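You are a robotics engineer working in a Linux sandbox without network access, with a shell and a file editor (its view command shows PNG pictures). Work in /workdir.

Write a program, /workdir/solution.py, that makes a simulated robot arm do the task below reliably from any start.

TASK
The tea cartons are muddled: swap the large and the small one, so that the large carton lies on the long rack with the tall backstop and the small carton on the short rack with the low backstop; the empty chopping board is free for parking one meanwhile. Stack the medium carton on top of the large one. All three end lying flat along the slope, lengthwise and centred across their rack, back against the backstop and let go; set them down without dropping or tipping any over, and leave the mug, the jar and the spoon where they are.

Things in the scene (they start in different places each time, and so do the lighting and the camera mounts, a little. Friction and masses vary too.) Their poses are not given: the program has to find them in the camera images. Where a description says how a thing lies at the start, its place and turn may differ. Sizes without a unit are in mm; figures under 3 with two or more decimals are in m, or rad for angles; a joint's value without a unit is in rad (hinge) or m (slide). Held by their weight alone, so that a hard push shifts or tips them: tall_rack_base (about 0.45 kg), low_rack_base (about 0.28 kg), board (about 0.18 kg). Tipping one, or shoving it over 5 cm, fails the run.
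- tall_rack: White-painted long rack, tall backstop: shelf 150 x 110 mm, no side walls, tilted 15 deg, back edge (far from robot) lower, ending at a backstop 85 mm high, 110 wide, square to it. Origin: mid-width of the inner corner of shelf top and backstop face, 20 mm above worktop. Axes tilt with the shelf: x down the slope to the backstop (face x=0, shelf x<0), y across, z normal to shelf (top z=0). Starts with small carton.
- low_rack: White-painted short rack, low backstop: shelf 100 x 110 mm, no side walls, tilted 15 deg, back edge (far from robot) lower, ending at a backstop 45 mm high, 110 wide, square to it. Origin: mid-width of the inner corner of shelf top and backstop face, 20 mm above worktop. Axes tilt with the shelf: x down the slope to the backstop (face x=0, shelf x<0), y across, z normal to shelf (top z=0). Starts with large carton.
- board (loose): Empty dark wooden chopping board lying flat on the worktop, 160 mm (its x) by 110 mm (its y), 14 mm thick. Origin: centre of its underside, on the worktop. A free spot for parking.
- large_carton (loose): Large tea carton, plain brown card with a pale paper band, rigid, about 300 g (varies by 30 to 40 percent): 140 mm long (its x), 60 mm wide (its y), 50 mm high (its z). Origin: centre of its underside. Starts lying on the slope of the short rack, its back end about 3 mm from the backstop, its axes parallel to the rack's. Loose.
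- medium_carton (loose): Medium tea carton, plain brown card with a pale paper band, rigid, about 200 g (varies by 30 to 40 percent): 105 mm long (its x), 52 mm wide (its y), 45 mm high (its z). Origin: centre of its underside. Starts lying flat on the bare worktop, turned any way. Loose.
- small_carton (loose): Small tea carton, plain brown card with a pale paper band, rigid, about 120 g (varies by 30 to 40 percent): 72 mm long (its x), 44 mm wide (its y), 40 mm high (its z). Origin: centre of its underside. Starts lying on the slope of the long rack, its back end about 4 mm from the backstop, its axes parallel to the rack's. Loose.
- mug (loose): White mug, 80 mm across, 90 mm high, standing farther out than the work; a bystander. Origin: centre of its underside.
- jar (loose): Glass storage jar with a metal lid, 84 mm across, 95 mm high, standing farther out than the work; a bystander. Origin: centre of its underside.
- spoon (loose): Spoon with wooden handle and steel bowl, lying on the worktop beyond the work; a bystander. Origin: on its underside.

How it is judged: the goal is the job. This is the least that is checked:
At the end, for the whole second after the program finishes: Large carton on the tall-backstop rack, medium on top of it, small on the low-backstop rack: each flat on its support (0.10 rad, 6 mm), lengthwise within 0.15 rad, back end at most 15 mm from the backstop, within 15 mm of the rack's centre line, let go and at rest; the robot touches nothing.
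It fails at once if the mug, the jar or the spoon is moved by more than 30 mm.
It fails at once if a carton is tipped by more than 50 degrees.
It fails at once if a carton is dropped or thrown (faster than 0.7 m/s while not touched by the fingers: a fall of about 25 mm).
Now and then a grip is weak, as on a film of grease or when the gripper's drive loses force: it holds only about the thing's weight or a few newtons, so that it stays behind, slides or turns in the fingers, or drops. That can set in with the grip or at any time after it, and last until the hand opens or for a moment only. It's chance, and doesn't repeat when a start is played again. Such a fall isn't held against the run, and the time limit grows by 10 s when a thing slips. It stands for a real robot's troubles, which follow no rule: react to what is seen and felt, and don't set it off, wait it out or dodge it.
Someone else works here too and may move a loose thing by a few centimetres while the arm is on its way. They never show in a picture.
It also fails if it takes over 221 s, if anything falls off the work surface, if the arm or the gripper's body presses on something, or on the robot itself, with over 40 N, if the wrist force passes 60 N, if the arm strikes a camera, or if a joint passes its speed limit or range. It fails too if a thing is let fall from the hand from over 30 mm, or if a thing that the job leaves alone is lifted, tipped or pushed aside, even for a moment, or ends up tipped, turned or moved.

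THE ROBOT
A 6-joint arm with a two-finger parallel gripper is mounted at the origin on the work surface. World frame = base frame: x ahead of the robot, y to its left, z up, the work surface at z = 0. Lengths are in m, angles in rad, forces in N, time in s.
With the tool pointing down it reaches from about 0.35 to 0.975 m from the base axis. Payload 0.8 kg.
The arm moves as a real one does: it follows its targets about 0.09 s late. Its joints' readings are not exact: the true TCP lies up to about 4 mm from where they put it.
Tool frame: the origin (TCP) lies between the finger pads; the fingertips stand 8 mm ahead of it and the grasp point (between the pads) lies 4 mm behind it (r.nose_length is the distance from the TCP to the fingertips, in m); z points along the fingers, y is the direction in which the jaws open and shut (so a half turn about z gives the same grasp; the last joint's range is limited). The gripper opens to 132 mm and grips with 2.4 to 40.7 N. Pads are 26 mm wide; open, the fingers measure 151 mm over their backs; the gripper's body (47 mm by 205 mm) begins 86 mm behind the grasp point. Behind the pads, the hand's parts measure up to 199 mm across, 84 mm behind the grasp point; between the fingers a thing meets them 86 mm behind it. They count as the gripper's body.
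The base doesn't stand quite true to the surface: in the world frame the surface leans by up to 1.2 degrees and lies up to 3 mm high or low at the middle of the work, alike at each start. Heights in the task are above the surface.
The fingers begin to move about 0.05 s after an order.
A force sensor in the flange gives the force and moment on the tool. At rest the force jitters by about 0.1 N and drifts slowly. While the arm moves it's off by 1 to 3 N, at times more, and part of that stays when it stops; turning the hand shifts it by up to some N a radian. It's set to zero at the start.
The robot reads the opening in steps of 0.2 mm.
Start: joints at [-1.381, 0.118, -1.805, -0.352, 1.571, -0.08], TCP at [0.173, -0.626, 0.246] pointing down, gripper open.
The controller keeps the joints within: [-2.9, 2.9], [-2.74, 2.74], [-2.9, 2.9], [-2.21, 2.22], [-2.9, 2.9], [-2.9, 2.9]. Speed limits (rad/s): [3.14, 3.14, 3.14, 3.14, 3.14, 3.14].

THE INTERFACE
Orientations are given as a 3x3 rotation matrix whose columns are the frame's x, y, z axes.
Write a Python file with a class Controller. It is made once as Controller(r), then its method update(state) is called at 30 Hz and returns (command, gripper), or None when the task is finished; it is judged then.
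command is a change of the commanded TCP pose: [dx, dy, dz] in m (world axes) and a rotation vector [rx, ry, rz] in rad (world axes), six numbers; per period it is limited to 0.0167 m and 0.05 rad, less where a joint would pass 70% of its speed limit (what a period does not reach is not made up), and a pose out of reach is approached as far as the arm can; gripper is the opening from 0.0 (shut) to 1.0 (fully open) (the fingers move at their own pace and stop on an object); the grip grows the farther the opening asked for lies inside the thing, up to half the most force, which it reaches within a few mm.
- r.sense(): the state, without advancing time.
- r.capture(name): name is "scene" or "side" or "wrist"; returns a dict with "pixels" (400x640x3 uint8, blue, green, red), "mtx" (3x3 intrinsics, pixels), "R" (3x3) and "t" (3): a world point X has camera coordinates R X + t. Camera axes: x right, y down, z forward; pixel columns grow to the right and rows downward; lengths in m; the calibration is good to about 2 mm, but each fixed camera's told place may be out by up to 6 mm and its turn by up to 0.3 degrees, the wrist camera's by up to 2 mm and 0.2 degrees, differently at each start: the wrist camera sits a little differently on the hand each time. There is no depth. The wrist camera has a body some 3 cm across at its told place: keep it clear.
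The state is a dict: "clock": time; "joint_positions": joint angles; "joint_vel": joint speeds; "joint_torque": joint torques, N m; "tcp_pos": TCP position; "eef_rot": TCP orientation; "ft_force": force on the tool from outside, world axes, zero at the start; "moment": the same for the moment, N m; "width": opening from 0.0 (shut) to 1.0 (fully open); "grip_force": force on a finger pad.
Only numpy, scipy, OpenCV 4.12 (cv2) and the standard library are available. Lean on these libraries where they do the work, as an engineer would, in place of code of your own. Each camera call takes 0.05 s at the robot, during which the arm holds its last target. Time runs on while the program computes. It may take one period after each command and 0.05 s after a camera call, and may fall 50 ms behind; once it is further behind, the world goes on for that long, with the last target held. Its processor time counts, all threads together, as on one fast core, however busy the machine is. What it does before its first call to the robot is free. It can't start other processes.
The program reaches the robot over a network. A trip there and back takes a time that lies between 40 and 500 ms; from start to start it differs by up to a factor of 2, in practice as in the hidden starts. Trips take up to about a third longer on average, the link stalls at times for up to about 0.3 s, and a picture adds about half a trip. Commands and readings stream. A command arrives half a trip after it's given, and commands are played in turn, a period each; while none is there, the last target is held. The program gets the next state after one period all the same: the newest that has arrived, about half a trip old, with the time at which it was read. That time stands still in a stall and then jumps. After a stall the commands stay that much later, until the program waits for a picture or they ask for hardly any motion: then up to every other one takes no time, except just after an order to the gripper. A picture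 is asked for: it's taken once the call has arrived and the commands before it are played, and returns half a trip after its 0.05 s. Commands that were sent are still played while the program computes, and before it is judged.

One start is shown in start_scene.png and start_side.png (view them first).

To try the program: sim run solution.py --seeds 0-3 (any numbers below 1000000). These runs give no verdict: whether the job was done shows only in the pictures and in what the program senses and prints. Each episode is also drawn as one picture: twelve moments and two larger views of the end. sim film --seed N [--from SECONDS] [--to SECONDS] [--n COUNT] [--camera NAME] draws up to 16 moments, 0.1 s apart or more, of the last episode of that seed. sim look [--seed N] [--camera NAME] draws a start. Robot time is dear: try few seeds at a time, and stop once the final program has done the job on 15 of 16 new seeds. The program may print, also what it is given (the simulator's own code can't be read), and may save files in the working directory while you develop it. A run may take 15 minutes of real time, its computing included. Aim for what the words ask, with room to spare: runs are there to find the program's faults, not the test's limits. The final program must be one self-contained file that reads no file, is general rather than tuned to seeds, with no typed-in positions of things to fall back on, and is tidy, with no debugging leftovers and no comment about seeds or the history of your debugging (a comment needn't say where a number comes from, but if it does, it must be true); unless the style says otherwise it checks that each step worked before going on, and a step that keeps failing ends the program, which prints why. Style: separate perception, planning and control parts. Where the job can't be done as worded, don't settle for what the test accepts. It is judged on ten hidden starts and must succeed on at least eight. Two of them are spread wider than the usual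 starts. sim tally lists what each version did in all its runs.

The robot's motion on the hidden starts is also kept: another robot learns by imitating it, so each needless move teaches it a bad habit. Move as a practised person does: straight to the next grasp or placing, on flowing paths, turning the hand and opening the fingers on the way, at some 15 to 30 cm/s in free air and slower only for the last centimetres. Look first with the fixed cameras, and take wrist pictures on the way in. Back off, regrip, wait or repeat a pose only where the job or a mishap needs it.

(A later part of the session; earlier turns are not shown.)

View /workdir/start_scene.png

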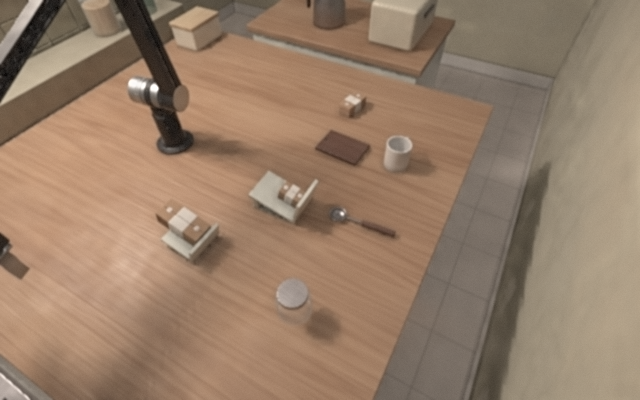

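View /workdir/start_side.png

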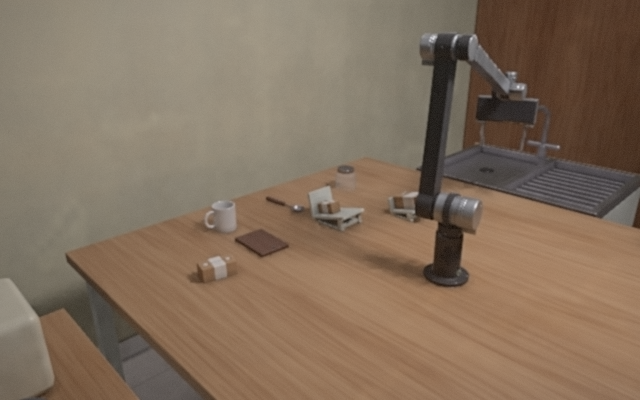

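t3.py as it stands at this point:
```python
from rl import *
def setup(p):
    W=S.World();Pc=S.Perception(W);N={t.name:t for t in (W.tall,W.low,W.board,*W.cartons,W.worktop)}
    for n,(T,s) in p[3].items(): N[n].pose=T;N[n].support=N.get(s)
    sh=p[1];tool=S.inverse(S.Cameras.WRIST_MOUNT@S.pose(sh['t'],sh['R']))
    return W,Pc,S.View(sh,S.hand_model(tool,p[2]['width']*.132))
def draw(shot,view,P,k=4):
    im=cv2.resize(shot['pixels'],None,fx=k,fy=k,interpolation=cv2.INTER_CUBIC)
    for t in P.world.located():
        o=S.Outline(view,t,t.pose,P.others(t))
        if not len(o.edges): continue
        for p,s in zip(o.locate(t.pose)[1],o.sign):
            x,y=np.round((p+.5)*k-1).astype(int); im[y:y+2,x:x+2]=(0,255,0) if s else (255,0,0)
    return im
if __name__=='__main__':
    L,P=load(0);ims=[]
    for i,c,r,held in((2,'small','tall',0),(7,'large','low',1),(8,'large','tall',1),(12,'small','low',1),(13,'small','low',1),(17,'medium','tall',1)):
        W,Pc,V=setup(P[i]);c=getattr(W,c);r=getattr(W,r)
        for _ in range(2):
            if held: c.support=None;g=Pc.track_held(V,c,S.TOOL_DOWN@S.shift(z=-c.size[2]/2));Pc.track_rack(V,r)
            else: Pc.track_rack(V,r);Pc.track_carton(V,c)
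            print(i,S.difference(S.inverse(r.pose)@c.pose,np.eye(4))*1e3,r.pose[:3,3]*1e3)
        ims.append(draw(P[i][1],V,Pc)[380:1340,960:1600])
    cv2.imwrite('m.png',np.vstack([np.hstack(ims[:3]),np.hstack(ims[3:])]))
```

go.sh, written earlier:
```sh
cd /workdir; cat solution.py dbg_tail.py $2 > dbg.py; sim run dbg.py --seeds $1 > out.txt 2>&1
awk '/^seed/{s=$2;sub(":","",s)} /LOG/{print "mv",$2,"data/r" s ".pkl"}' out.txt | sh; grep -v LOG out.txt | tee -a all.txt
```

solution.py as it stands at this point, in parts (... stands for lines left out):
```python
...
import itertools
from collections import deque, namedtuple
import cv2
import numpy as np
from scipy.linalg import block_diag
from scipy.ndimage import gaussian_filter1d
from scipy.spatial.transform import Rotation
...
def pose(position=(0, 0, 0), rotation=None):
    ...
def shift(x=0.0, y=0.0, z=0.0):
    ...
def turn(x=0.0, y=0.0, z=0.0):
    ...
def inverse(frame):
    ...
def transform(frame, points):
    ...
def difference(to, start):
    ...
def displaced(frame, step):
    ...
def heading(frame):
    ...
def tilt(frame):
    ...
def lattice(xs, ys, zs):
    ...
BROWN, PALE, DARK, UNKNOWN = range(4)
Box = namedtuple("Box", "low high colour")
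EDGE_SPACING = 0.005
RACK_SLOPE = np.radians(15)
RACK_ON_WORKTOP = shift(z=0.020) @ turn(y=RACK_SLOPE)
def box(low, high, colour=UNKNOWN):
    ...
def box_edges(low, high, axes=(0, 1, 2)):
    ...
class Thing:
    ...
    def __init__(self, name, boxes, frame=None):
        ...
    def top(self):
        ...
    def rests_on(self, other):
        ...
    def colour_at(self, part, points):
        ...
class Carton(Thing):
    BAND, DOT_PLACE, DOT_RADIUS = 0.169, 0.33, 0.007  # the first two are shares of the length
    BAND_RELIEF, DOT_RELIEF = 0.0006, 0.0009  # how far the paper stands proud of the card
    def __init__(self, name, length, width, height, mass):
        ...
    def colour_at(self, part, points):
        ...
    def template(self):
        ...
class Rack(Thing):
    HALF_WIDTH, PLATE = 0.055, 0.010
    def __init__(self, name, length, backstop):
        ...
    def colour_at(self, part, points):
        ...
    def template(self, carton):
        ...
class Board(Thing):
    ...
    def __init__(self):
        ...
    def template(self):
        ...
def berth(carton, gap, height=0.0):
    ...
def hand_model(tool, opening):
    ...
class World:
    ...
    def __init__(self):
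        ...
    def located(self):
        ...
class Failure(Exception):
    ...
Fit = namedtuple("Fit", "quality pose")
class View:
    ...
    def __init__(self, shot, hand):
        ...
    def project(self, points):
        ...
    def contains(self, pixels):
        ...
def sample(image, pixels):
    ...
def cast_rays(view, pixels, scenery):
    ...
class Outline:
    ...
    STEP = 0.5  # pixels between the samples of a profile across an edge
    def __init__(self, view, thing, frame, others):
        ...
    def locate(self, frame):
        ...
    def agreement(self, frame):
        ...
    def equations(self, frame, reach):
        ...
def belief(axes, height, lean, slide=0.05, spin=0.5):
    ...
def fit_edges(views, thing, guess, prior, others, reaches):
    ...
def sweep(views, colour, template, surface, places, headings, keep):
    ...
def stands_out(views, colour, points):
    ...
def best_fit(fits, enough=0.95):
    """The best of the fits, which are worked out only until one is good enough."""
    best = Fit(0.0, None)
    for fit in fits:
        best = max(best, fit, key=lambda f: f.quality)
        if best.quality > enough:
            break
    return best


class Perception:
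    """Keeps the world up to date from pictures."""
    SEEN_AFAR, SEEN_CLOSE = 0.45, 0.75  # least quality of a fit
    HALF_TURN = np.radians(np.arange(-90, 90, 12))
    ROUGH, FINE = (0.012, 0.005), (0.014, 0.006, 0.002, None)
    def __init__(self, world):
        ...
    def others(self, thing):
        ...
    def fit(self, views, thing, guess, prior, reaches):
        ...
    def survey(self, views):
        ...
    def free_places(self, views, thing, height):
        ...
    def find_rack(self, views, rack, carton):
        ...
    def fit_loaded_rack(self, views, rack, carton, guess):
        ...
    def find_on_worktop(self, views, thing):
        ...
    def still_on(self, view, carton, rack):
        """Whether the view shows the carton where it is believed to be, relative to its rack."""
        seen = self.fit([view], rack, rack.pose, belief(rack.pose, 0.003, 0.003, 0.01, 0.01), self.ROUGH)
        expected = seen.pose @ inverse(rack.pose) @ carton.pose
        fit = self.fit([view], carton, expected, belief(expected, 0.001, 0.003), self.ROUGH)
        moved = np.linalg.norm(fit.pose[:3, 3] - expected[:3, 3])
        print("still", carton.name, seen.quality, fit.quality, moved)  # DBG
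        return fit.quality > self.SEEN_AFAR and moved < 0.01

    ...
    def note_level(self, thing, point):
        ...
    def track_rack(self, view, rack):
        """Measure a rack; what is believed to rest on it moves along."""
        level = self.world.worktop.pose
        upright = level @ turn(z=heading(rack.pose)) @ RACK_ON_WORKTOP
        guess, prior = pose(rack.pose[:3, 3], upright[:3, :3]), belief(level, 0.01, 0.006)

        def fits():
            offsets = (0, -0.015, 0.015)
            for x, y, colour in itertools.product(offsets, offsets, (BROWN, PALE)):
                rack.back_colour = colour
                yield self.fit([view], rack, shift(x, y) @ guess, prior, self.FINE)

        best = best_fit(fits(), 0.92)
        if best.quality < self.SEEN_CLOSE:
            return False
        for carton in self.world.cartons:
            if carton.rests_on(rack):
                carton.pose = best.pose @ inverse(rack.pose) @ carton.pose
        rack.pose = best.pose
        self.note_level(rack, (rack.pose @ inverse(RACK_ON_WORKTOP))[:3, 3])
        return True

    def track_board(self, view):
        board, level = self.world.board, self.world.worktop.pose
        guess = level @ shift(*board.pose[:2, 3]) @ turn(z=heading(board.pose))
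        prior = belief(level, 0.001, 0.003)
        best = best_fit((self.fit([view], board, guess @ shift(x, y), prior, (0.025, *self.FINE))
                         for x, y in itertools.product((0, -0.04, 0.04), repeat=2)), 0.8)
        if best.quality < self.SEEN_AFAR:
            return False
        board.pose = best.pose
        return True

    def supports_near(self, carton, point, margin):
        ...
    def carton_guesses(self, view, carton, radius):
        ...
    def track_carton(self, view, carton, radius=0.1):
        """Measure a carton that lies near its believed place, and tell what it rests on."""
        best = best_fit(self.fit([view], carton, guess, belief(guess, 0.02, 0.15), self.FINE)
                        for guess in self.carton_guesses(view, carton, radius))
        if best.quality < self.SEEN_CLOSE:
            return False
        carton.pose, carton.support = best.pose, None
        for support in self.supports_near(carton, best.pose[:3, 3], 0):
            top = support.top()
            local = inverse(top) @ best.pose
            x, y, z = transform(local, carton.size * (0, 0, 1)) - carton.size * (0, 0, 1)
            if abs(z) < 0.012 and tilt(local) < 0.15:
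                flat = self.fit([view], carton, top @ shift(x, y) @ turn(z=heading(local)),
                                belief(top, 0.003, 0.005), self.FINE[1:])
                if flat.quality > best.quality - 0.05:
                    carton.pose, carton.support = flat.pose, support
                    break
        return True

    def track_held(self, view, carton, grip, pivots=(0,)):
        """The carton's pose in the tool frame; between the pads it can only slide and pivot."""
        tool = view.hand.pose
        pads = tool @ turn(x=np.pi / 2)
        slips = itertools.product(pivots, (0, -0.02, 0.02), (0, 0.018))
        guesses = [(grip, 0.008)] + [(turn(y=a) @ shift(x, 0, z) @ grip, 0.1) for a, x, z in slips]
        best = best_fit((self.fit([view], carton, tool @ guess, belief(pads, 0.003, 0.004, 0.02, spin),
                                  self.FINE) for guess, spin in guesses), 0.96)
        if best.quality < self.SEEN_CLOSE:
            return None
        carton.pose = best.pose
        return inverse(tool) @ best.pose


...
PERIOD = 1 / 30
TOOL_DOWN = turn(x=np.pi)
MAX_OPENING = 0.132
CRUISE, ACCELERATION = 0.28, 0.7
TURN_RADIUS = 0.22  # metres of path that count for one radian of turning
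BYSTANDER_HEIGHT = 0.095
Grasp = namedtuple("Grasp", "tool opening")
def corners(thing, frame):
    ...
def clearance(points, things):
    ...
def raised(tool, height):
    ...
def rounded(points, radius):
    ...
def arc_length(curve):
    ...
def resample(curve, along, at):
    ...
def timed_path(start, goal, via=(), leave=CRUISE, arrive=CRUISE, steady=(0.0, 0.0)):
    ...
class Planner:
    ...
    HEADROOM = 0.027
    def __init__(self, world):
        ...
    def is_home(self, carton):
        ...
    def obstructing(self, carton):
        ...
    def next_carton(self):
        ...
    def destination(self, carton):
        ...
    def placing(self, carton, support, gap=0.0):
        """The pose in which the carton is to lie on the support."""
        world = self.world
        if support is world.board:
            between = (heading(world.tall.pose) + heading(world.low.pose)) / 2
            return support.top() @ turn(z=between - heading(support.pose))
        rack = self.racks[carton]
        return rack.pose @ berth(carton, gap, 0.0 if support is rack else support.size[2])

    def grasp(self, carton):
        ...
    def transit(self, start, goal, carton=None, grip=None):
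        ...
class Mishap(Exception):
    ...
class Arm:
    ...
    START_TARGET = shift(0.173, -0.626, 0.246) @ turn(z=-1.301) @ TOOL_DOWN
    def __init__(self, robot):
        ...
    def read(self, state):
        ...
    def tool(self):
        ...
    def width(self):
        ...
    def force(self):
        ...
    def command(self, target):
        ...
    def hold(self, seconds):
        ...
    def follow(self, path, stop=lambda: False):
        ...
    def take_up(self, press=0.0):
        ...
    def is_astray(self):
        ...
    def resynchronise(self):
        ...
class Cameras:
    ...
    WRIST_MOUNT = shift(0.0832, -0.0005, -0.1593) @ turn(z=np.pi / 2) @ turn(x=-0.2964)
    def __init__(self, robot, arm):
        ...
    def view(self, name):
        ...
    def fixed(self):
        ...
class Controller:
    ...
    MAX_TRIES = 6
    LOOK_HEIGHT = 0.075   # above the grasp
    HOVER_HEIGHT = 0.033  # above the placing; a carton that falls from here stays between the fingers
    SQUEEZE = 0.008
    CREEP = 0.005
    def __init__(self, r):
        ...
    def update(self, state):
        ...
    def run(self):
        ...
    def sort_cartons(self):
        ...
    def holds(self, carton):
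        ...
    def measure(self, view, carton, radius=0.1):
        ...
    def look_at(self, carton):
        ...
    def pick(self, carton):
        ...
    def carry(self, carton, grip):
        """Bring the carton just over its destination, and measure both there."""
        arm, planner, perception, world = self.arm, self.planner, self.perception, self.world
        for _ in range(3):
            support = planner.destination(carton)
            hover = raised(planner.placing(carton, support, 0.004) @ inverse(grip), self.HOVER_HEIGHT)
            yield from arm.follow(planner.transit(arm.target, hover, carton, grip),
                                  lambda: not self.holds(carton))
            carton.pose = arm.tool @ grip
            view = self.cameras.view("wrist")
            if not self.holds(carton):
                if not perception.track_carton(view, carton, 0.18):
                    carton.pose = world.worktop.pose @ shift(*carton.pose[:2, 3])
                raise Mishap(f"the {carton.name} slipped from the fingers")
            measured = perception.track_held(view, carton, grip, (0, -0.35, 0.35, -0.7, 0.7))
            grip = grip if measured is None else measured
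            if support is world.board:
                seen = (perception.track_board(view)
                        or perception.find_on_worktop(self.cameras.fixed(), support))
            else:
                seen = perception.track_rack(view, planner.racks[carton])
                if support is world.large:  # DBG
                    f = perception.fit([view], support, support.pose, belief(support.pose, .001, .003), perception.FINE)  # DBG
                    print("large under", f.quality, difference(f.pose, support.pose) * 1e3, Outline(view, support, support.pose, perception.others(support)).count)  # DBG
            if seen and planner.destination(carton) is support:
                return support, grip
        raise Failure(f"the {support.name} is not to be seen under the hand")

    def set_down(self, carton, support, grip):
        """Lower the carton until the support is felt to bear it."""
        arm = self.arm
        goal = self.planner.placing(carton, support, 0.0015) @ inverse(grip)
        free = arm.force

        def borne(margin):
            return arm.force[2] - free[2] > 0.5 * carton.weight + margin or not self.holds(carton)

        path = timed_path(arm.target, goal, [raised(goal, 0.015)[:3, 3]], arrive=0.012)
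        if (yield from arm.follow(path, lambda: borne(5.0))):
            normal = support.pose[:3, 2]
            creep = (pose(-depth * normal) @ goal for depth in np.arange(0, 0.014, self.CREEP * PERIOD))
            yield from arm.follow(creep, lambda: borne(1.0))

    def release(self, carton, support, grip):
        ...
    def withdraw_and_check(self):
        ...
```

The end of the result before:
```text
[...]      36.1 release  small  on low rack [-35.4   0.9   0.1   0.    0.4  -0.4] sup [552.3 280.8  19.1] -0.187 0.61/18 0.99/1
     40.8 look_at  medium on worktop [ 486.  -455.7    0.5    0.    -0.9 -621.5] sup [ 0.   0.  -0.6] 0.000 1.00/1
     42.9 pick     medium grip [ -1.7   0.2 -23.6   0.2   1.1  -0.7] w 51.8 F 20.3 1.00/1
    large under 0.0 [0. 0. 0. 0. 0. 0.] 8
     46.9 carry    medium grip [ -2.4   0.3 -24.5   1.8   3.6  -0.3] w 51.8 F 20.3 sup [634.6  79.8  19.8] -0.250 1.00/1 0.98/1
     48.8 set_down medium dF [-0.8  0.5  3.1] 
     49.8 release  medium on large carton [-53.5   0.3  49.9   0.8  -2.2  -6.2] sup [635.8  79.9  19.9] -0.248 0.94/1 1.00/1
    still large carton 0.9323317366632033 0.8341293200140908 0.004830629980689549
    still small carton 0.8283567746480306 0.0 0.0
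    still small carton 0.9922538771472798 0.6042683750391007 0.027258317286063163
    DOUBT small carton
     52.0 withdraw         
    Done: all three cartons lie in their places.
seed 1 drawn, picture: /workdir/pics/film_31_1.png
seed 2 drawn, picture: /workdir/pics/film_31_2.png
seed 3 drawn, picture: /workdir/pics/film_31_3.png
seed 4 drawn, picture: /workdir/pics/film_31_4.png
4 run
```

```bash
cd /workdir; cat > t5.py <<'E'
from t3 import *
def dr(sh,V,Pc,t,k=2):
    im=cv2.resize(sh['pixels'],None,fx=k,fy=k,interpolation=cv2.INTER_CUBIC)
    o=S.Outline(V,t,t.pose,Pc.others(t));_,px,_,n=o.locate(t.pose)
    sd=S.sample(o.map,px[:,None]+n[:,None]*np.array([[-1.5],[1.5]]));a=o.sign*(sd[:,1]-sd[:,0])/.12
    for p,s,q in zip(px,o.sign,a):
        x,y=np.round((p+.5)*k-1).astype(int); im[y:y+2,x:x+2]=((0,255,0) if q>.7 else (0,0,255)) if s else (255,0,0)
    return im
if __name__=='__main__':
  ims=[]
  for sd,i,n in((3,6,'large'),(3,5,'small'),(3,8,'large'),(4,13,'low'),(1,4,'board'),(4,4,'board')):
    L,P=load(sd);W,Pc,V=setup(P[i]);t=getattr(W,n)
    _f=Pc.fit
    def f(*a):
        r=_f(*a);print('   ',a[1].name,round(r.quality,2),S.difference(r.pose,np.eye(4))*1e3);return r
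    print(sd,i)
    if i in(4,8,13):
        c=W.large if i==8 else W.small;Pc.track_held(V,c,S.TOOL_DOWN@S.shift(z=-c.size[2]/2))
    if i==6:Pc.track_rack(V,W.low)
    Pc.fit=f
    if i in(5,6):Pc.track_carton(V,t)
    if n=='board':Pc.track_board(V)
    ims.append(dr(P[i][1],V,Pc,t)[80:720,320:960])
  cv2.imwrite('m.png',np.vstack([np.hstack(ims[:3]),np.hstack(ims[3:])]))
E
python3 t5.py
```

View /workdir/m.png

```text
3 6
    large carton 0.9 [ 490.6  331.    40.4   25.   268.5 -197.2]
    large carton 0.84 [ 491.   331.2   40.4   30.1  261.3 -199.4]
    large carton 0.35 [ 477.2  339.     6.4  124.1   47.2 1322.7]
    large carton 0.36 [ 496.6  347.    31.3  -56.2  229.1 -596.7]
    large carton 0.3 [ 530.4  313.3   76.1 -525.3  580.7 1198.7]
    large carton 0.3 [ 513.1  310.2   29.7   36.2  114.9 -600.7]
    large carton 0.2 [ 499.2  313.1   26.7 -141.8  -41.9  905.7]
    large carton 0.24 [  487.2   320.5    16.4  -189.6  -110.5 -1028.8]
    large carton 0.31 [477.4 344.5  -2.7 119.  -89.  631. ]
    large carton 0.23 [ 512.3  344.7   17.2 -238.8 -196.6  -50.9]
    large carton 0.41 [ 486.5  366.7    3.3  209.  -175.6 1699.6]
    large carton 0.56 [495.6 318.3   5.   36.  -49.  114.8]
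    large carton -0.09 [ 530.5  252.4    0.9   28.7   23.4 1306.5]
    large carton 0.85 [ 491.   331.    40.3   26.1  258.3 -198.9]
3 5
    small carton 0.0 [586.6  61.8  61.3  -3.1  -1.1 -72.8]
    small carton 1.0 [588.6  67.7  20.6  -7.3 -41.2 -72. ]
    small carton 0.95 [585.2  68.3  17.6   0.9   0.5 -72.2]
3 8
4 13
1 4
    board 0.78 [ 474.8 -264.5   -1.1    0.     0.6  -21.6]
    board 0.31 [ 473.6 -307.4   -0.4    0.1    0.4  -23.3]
    board 0.0 [ 478.1 -228.2    0.     0.     0.   -35.7]
    board 0.0 [ 436.7 -266.8    0.     0.     0.   -35.7]
    board 0.09 [ 422.5 -296.2    0.3   -0.1   -0.1   63.7]
    board 0.15 [ 414.9 -250.6    0.2   -0.1   -0.1 -259.3]
    board 0.43 [ 475.9 -268.5    0.2   -0.     0.1   32.5]
    board 0.31 [ 473.6 -307.4   -0.4    0.1    0.4  -23.7]
    board 0.08 [ 531.5 -247.4   -0.1    0.     0.1  442.2]
4 4
    board 0.61 [ 539.4 -210.    -0.7    0.4    0.9 -459.3]
    board 0.11 [ 523.6 -242.9   -0.    -0.    -0.1 -437.5]
    board 0.25 [ 557.4 -172.5   -0.    -0.     0.  -416.7]
    board 0.46 [ 491.7 -186.5    0.9   -0.3   -0.4 -450.5]
    board 0.16 [ 475.2 -210.5    0.    -0.    -0.   -95.4]
    board 0.0 [ 504.2 -144.8    0.     0.     0.  -763.2]
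    board 0.5 [ 592.9 -236.6   -0.8    0.3    0.2 -459.4]
    board 0.03 [ 571.2 -264.6   -0.1    0.    -0.  -650.8]
    board 0.33 [ 605.9 -206.5   -0.4   -0.1    0.1    6.1]
```

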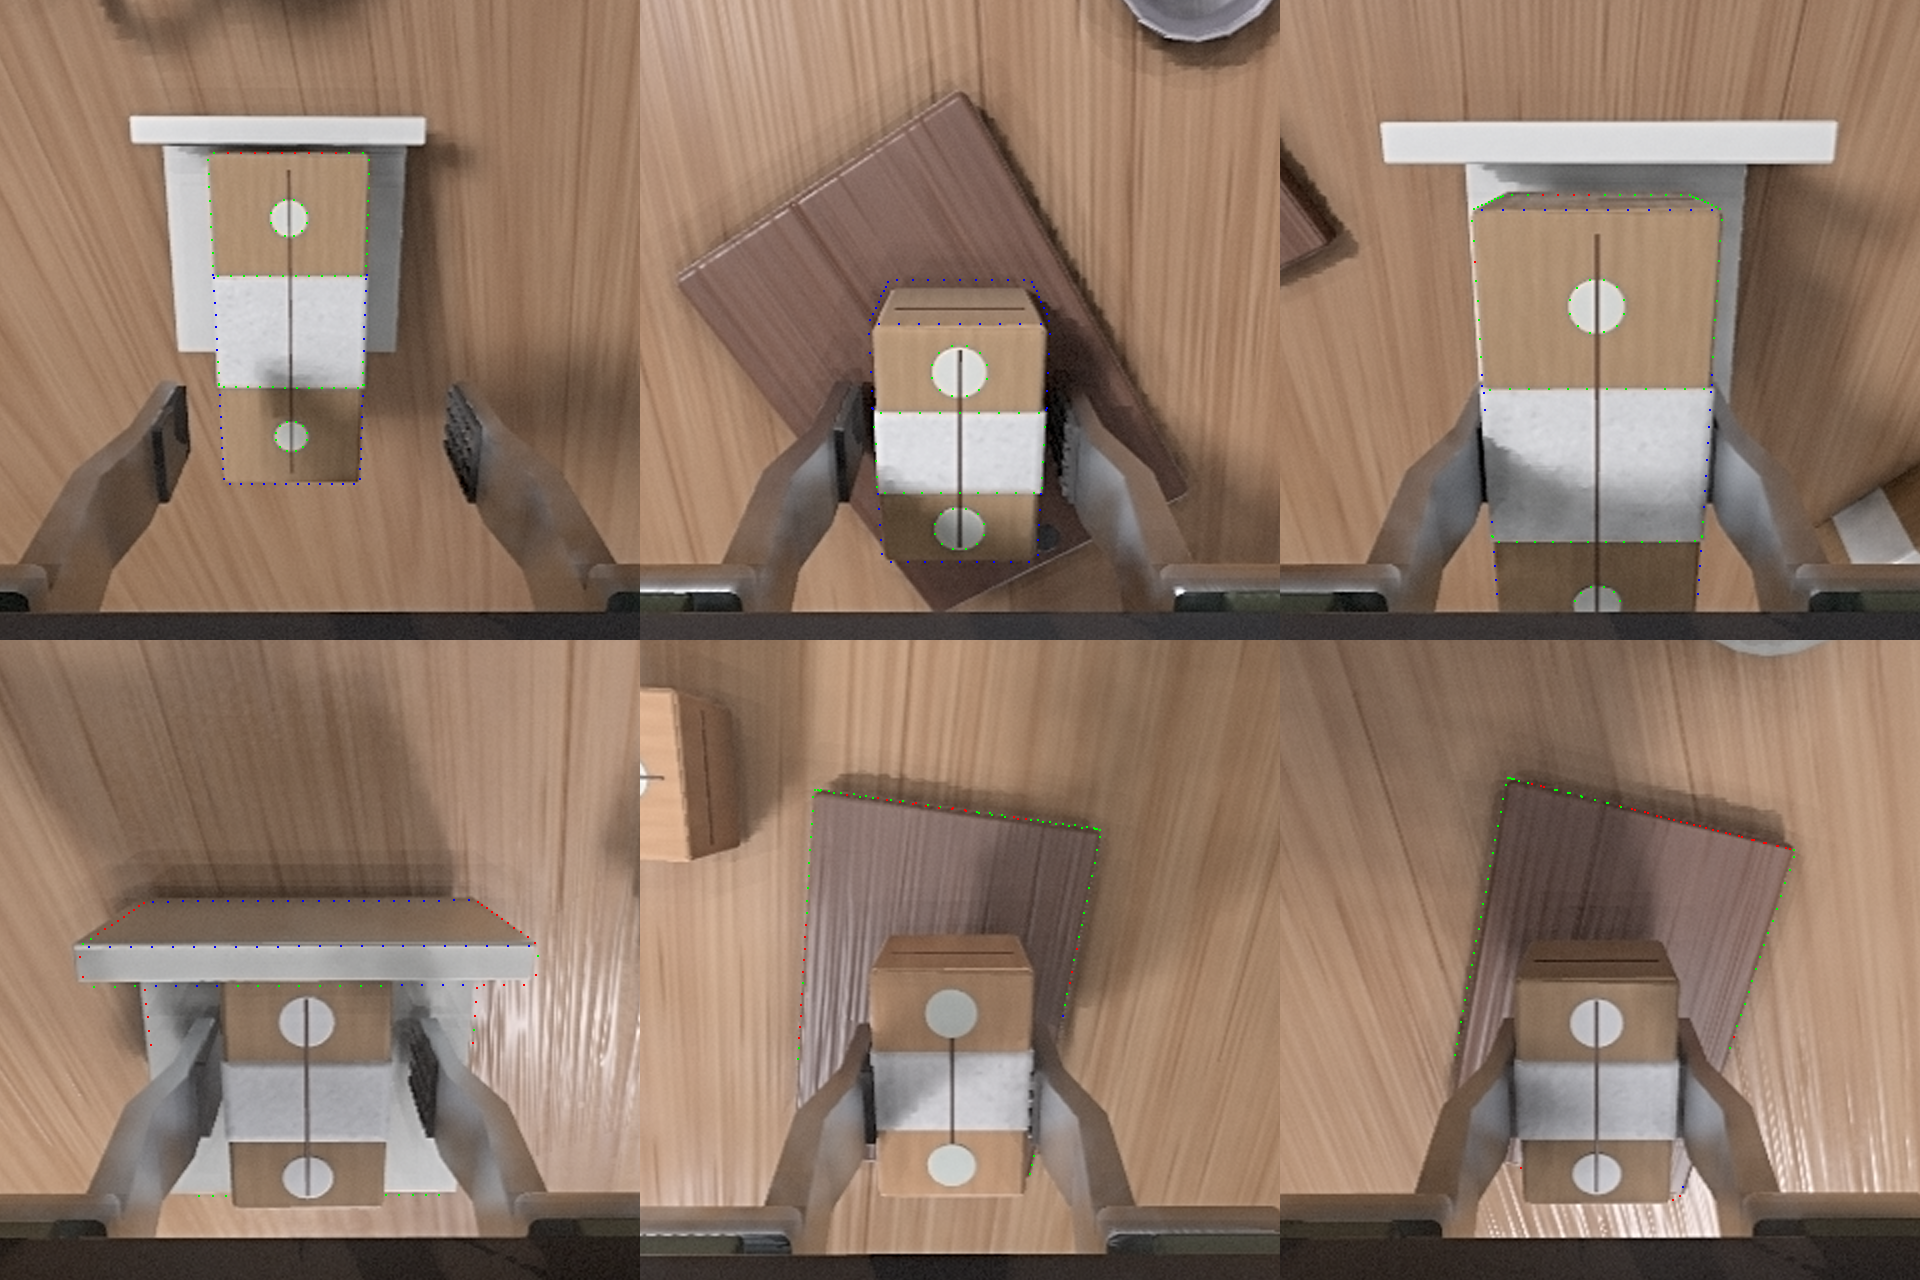

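```bash
cd /workdir; cat > ed.py <<'E'
s=open('/workdir/solution.py').read()
def rep(a,b):
    global s
    assert s.count(a)==1,(s.count(a),a); s=s.replace(a,b)
def between(a,b,new):
    global s
    i=s.index(a);j=s.index(b,i) if b else len(s); s=s[:i]+new+s[j:]
def save(): open('/workdir/solution.py','w').write(s)
E
python3 - <<'E'
from ed import *
rep("""                if flat.quality > best.quality - 0.05:""","""                if flat.quality > best.quality - 0.05 or (abs(z) < 0.007 and tilt(local) < 0.06):""")
rep("""        best = best_fit(fits(), 0.92)
        if best.quality < self.SEEN_CLOSE:""","""        best = best_fit(fits(), 0.92)
        if best.quality < (self.SURE if rack.name in self.levels else self.PLAUSIBLE):""")
rep("""        best = best_fit(self.fit([view], carton, guess, belief(guess, 0.02, 0.15), self.FINE)
                        for guess in self.carton_guesses(view, carton, radius))
        if best.quality < self.SEEN_CLOSE:
            return False
""","""        best = best_fit((self.fit([view], carton, guess, belief(guess, 0.02, 0.15), self.FINE)
                         for guess in self.carton_guesses(view, carton, radius)), 0.9)
        if best.quality < self.LIKELY:
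            return False
        if best.quality < self.SURE and np.linalg.norm((best.pose - carton.pose)[:3, 3]) > 0.04:
            return False
""")
rep("SEEN_AFAR, SEEN_CLOSE = 0.45, 0.75  # least quality of a fit","PLAUSIBLE, LIKELY, SURE = 0.45, 0.65, 0.8  # qualities of a fit")
rep("(0, -0.04, 0.04), repeat=2)), 0.8)","(0, -0.04, 0.04), repeat=2)), 0.6)")
rep("guesses), 0.96)","guesses), 0.92)")
between("            if support is world.board:\n                seen","    def set_down",'''            if support is not world.board:
                perception.track_rack(view, planner.racks[carton])
            elif not perception.track_board(view):
                perception.find_on_worktop(self.cameras.fixed(), support)
            return support, grip

''')
rep("belief(expected, 0.001, 0.003), self.ROUGH)","belief(expected, 0.001, 0.003, 0.003, 0.02), self.ROUGH[1:])")
import ed
ed.s=ed.s.replace('SEEN_AFAR','PLAUSIBLE').replace('SEEN_CLOSE','LIKELY')
save()
E
sh go.sh 5-12 > o.txt; grep -E '^seed.*ran|peaks|Trying|Giving|Done|DOUBT|None|release|still|Error' o.txt | cut -c1-230
```

```text
seed 5: ran (53.99 s, 0.82 s of it while the program computed)
  peaks (forces smoothed over 0.04 s; joint_speed as a share of its limit): {'wrist_N': 7.77, 'joint_speed': 0.44}
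     14.2 release  small  on board [   3.     0.8   12.2   -0.1    1.2 -182.5] sup [366.4 379.4   0.6] 0.047 0.98/1
     24.8 release  large  on None [ 507.3 -368.9   59.    63.8  597.4 -140.6] 0.93/1 0.90/4
     39.1 release  small  on low rack [-35.1  -0.6   0.1   0.2   0.    4.6] sup [ 514.9 -188.    20.5] -0.267 0.73/18 0.99/1
     51.0 release  medium on large carton [-53.6  -1.   49.5  -0.4   0.4   2.2] sup [ 583.5 -380.3   21.1] -0.123 1.00/1 1.00/1
    still large carton 0.9176899071620859 0.8152931569902987 0.0008612610619481327
    still small carton 0.7214487963645472 0.777338953327763 0.0019421602620407288
    Done: all three cartons lie in their places.
seed 6: ran (47.19 s, 0.92 s of it while the program computed)
  peaks (forces smoothed over 0.04 s; joint_speed as a share of its limit): {'wrist_N': 7.36, 'joint_speed': 0.55}
     13.1 release  small  on board [   2.9   -1.2   17.    -0.1    0.6 -196.1] sup [550.9   7.1   0.6] 0.127 0.88/13
     23.8 release  large  on tall rack [-70.7   0.6   0.1   0.3   1.2  -1.5] sup [452.6 330.   21.3] -0.070 1.00/1 1.00/1
     33.3 release  small  on low rack [-36.5  -0.6  -0.    0.1  -0.7  -0.7] sup [ 540.  -189.7   23. ] -0.090 0.99/1 1.00/1
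     44.3 release  medium on large carton [-54.2   1.5  49.9   0.8   0.4  -1.7] sup [452.  330.1  20.8] -0.071 0.97/1 1.00/1
    still large carton 0.8772737015828942 0.9250301319139975 0.0027234539647711924
    still small carton 0.988238945653543 0.8056211055836815 0.0012072793806557267
    Done: all three cartons lie in their places.
seed 7: ran (45.17 s, 0.37 s of it while the program computed)
  peaks (forces smoothed over 0.04 s; joint_speed as a share of its limit): {'wrist_N': 8.84, 'joint_speed': 0.36}
     13.8 release  small  on board [   0.6   -3.2   15.7    0.7    1.8 -592.3] sup [ 502.8 -253.     0.4] 0.602 0.99/1
     22.7 release  large  on tall rack [-70.3  -0.    0.3  -0.1   4.4   3.6] sup [570.2 253.4  21.4] -0.160 1.00/1 1.00/1
     33.0 release  small  on low rack [-36.2  -0.6   0.9  -0.    0.5  -2.2] sup [597.5 -19.5  21.6] 0.194 1.00/2 0.99/1
     42.0 release  medium on large carton [-53.2  -0.1  50.5  -0.4   7.    2.6] sup [569.8 253.3  21.1] -0.159 0.99/2 1.00/1
    still large carton 0.9563789268886602 0.8748892673697226 0.0021560352790352976
    still small carton 0.9656110415856043 0.8347131632623218 0.001283021389750773
    Done: all three cartons lie in their places.
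seed 8: ran (47.77 s, 0.76 s of it while the program computed)
  peaks (forces smoothed over 0.04 s; joint_speed as a share of its limit): {'wrist_N': 8.58, 'joint_speed': 0.47}; upsets: ['medium_carton was moved 16 mm at 34.7 s']
     13.7 release  small  on board [  2.3   0.8  16.2  -0.1  -0.9 221.9] sup [538.7  99.   -0.5] -0.172 1.00/1
     23.7 release  large  on tall rack [-71.    0.3  -0.3   0.2   2.   -7.1] sup [419.8 405.5  20.2] 0.175 1.00/1 0.99/1
     32.7 release  small  on low rack [-36.5  -1.1  -0.   -0.    0.1  -1.9] sup [636.7 -75.1  22.6] -0.083 1.00/1 0.94/1
     44.9 release  medium on large carton [-53.6   0.6  49.9   0.4   2.9  -0.5] sup [419.5 405.4  19.8] 0.175 1.00/1 1.00/1
    still large carton 0.9272274448262063 0.5828653274769764 0.0036255458297082006
    still small carton 0.9898303000963936 0.8120425074464747 0.0014759186374544754
    Done: all three cartons lie in their places.
seed 9: ran (53.48 s, 0.47 s of it while the program computed)
  peaks (forces smoothed over 0.04 s; joint_speed as a share of its limit): {'wrist_N': 7.62, 'joint_speed': 0.43}; upsets: ['medium_carton was moved 22 mm at 39.2 s']
     14.5 release  small  on board [  3.5   0.6  14.1  -0.    0.9 226.2] sup [434.9 381.7   0.6] -0.012 1.00/1
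     25.9 release  large  on tall rack [-70.6  -0.7   0.3  -0.5   5.5   0.9] sup [580.7 200.5  22. ] 0.179 0.99/1 1.00/1
     37.2 release  small  on low rack [-36.   -0.8   0.7  -0.4   0.5  -6.7] sup [ 688.5 -141.9   23.1] 0.273 1.00/1 0.98/1
     50.3 release  medium on large carton [-53.6   0.1  49.9  -1.    9.5  -4.5] sup [580.8 200.5  21.7] 0.179 0.99/1 1.00/1
    still large carton 0.6913736724539807 0.9820237254750901 0.001745742466146138
    still small carton 0.7364702741865831 0.877590923179542 0.0018069106276478537
    Done: all three cartons lie in their places.
seed 10: ran (57.65 s, 0.79 s of it while the program computed)
  peaks (forces smoothed over 0.04 s; joint_speed as a share of its limit): {'wrist_N': 8.87, 'joint_speed': 0.38}
    Trying again: the grip on the small carton is not sound.
     19.4 release  small  on board [   0.3   -1.8   10.4   -0.3    0.1 -390.3] sup [ 409.3 -288.7    4.5] 0.396 0.98/1
     31.5 release  large  on tall rack [-71.   -0.9  -0.2   0.6   2.4   6.5] sup [ 692.4 -135.6   22.4] -0.207 1.00/1 0.99/1
     42.8 release  small  on low rack [-36.6  -0.1   0.   -0.1   0.4   1.3] sup [431.2 307.   19.1] 0.208 1.00/1 0.98/1
     53.9 release  medium on large carton [-53.7  -0.1  49.8   0.5   2.9  -0.5] sup [ 691.9 -135.5   22. ] -0.207 0.98/1 1.00/1
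    still large carton 0.8852596665585871 0.8528907747069995 0.002661561456545483
    still small carton 0.4169601323190092 0.07134125858276816 0.0028394988089173326
    still small carton 0.9951678910537772 0.7309858946846082 0.0016649177673207834
    Done: all three cartons lie in their places.
seed 11: ran (58.53 s, 0.62 s of it while the program computed)
  peaks (forces smoothed over 0.04 s; joint_speed as a share of its limit): {'wrist_N': 10.32, 'joint_speed': 0.43}
     15.0 release  small  on board [   3.4   -1.6   16.2   -0.7    0.1 -111.5] sup [ 425.2 -321.4   -1.7] -0.127 0.91/1
     26.0 release  large  on tall rack [-71.1  -0.1  -0.2  -0.4   2.5  -3.9] sup [398.4 266.2  19.5] -0.285 1.00/1 1.00/1
     38.4 release  small  on low rack [-36.2  -0.7   0.4   0.3  -0.1   1.1] sup [678.6 170.1  21.7] -0.217 1.00/1 1.00/1
    Trying again: the medium carton slipped from the fingers.
     55.4 release  medium on large carton [-53.8  -0.4  49.7   0.    4.6  -0.4] sup [399.9 267.8  19.5] -0.289 0.99/1 1.00/1
    still large carton 0.8581462878556478 0.9124312209586302 0.0016972827606340085
    still small carton 0.936553194300159 0.7747236311746141 0.001992777934724836
    Done: all three cartons lie in their places.
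seed 12: ran (49.15 s, 0.58 s of it while the program computed)
  peaks (forces smoothed over 0.04 s; joint_speed as a share of its limit): {'wrist_N': 7.33, 'joint_speed': 0.48}
     13.7 release  small  on board [   2.7   -1.6   17.1    0.5    0.3 -404.4] sup [ 609.5 -111.2    1.2] 0.207 1.00/1
     22.9 release  large  on tall rack [-69.9   0.7  -0.4   0.3   1.5  -2.9] sup [620.2 358.5  22. ] -0.189 1.00/1 1.00/1
     33.7 release  small  on low rack [-35.7   0.2   1.1   0.1  -0.4  -0.9] sup [512.9 207.2  21.5] -0.224 1.00/1 0.97/1
     46.1 release  medium on large carton [-53.1  -0.7  50.1   1.    5.1   0.8] sup [621.9 359.   22.2] -0.190 1.00/1 1.00/1
    still large carton 0.9325370544636692 0.7940823772908948 0.0005972816304520146
    still small carton 0.8795865288137887 0.7626329583071527 0.0013695921172263755
    Done: all three cartons lie in their places.
```

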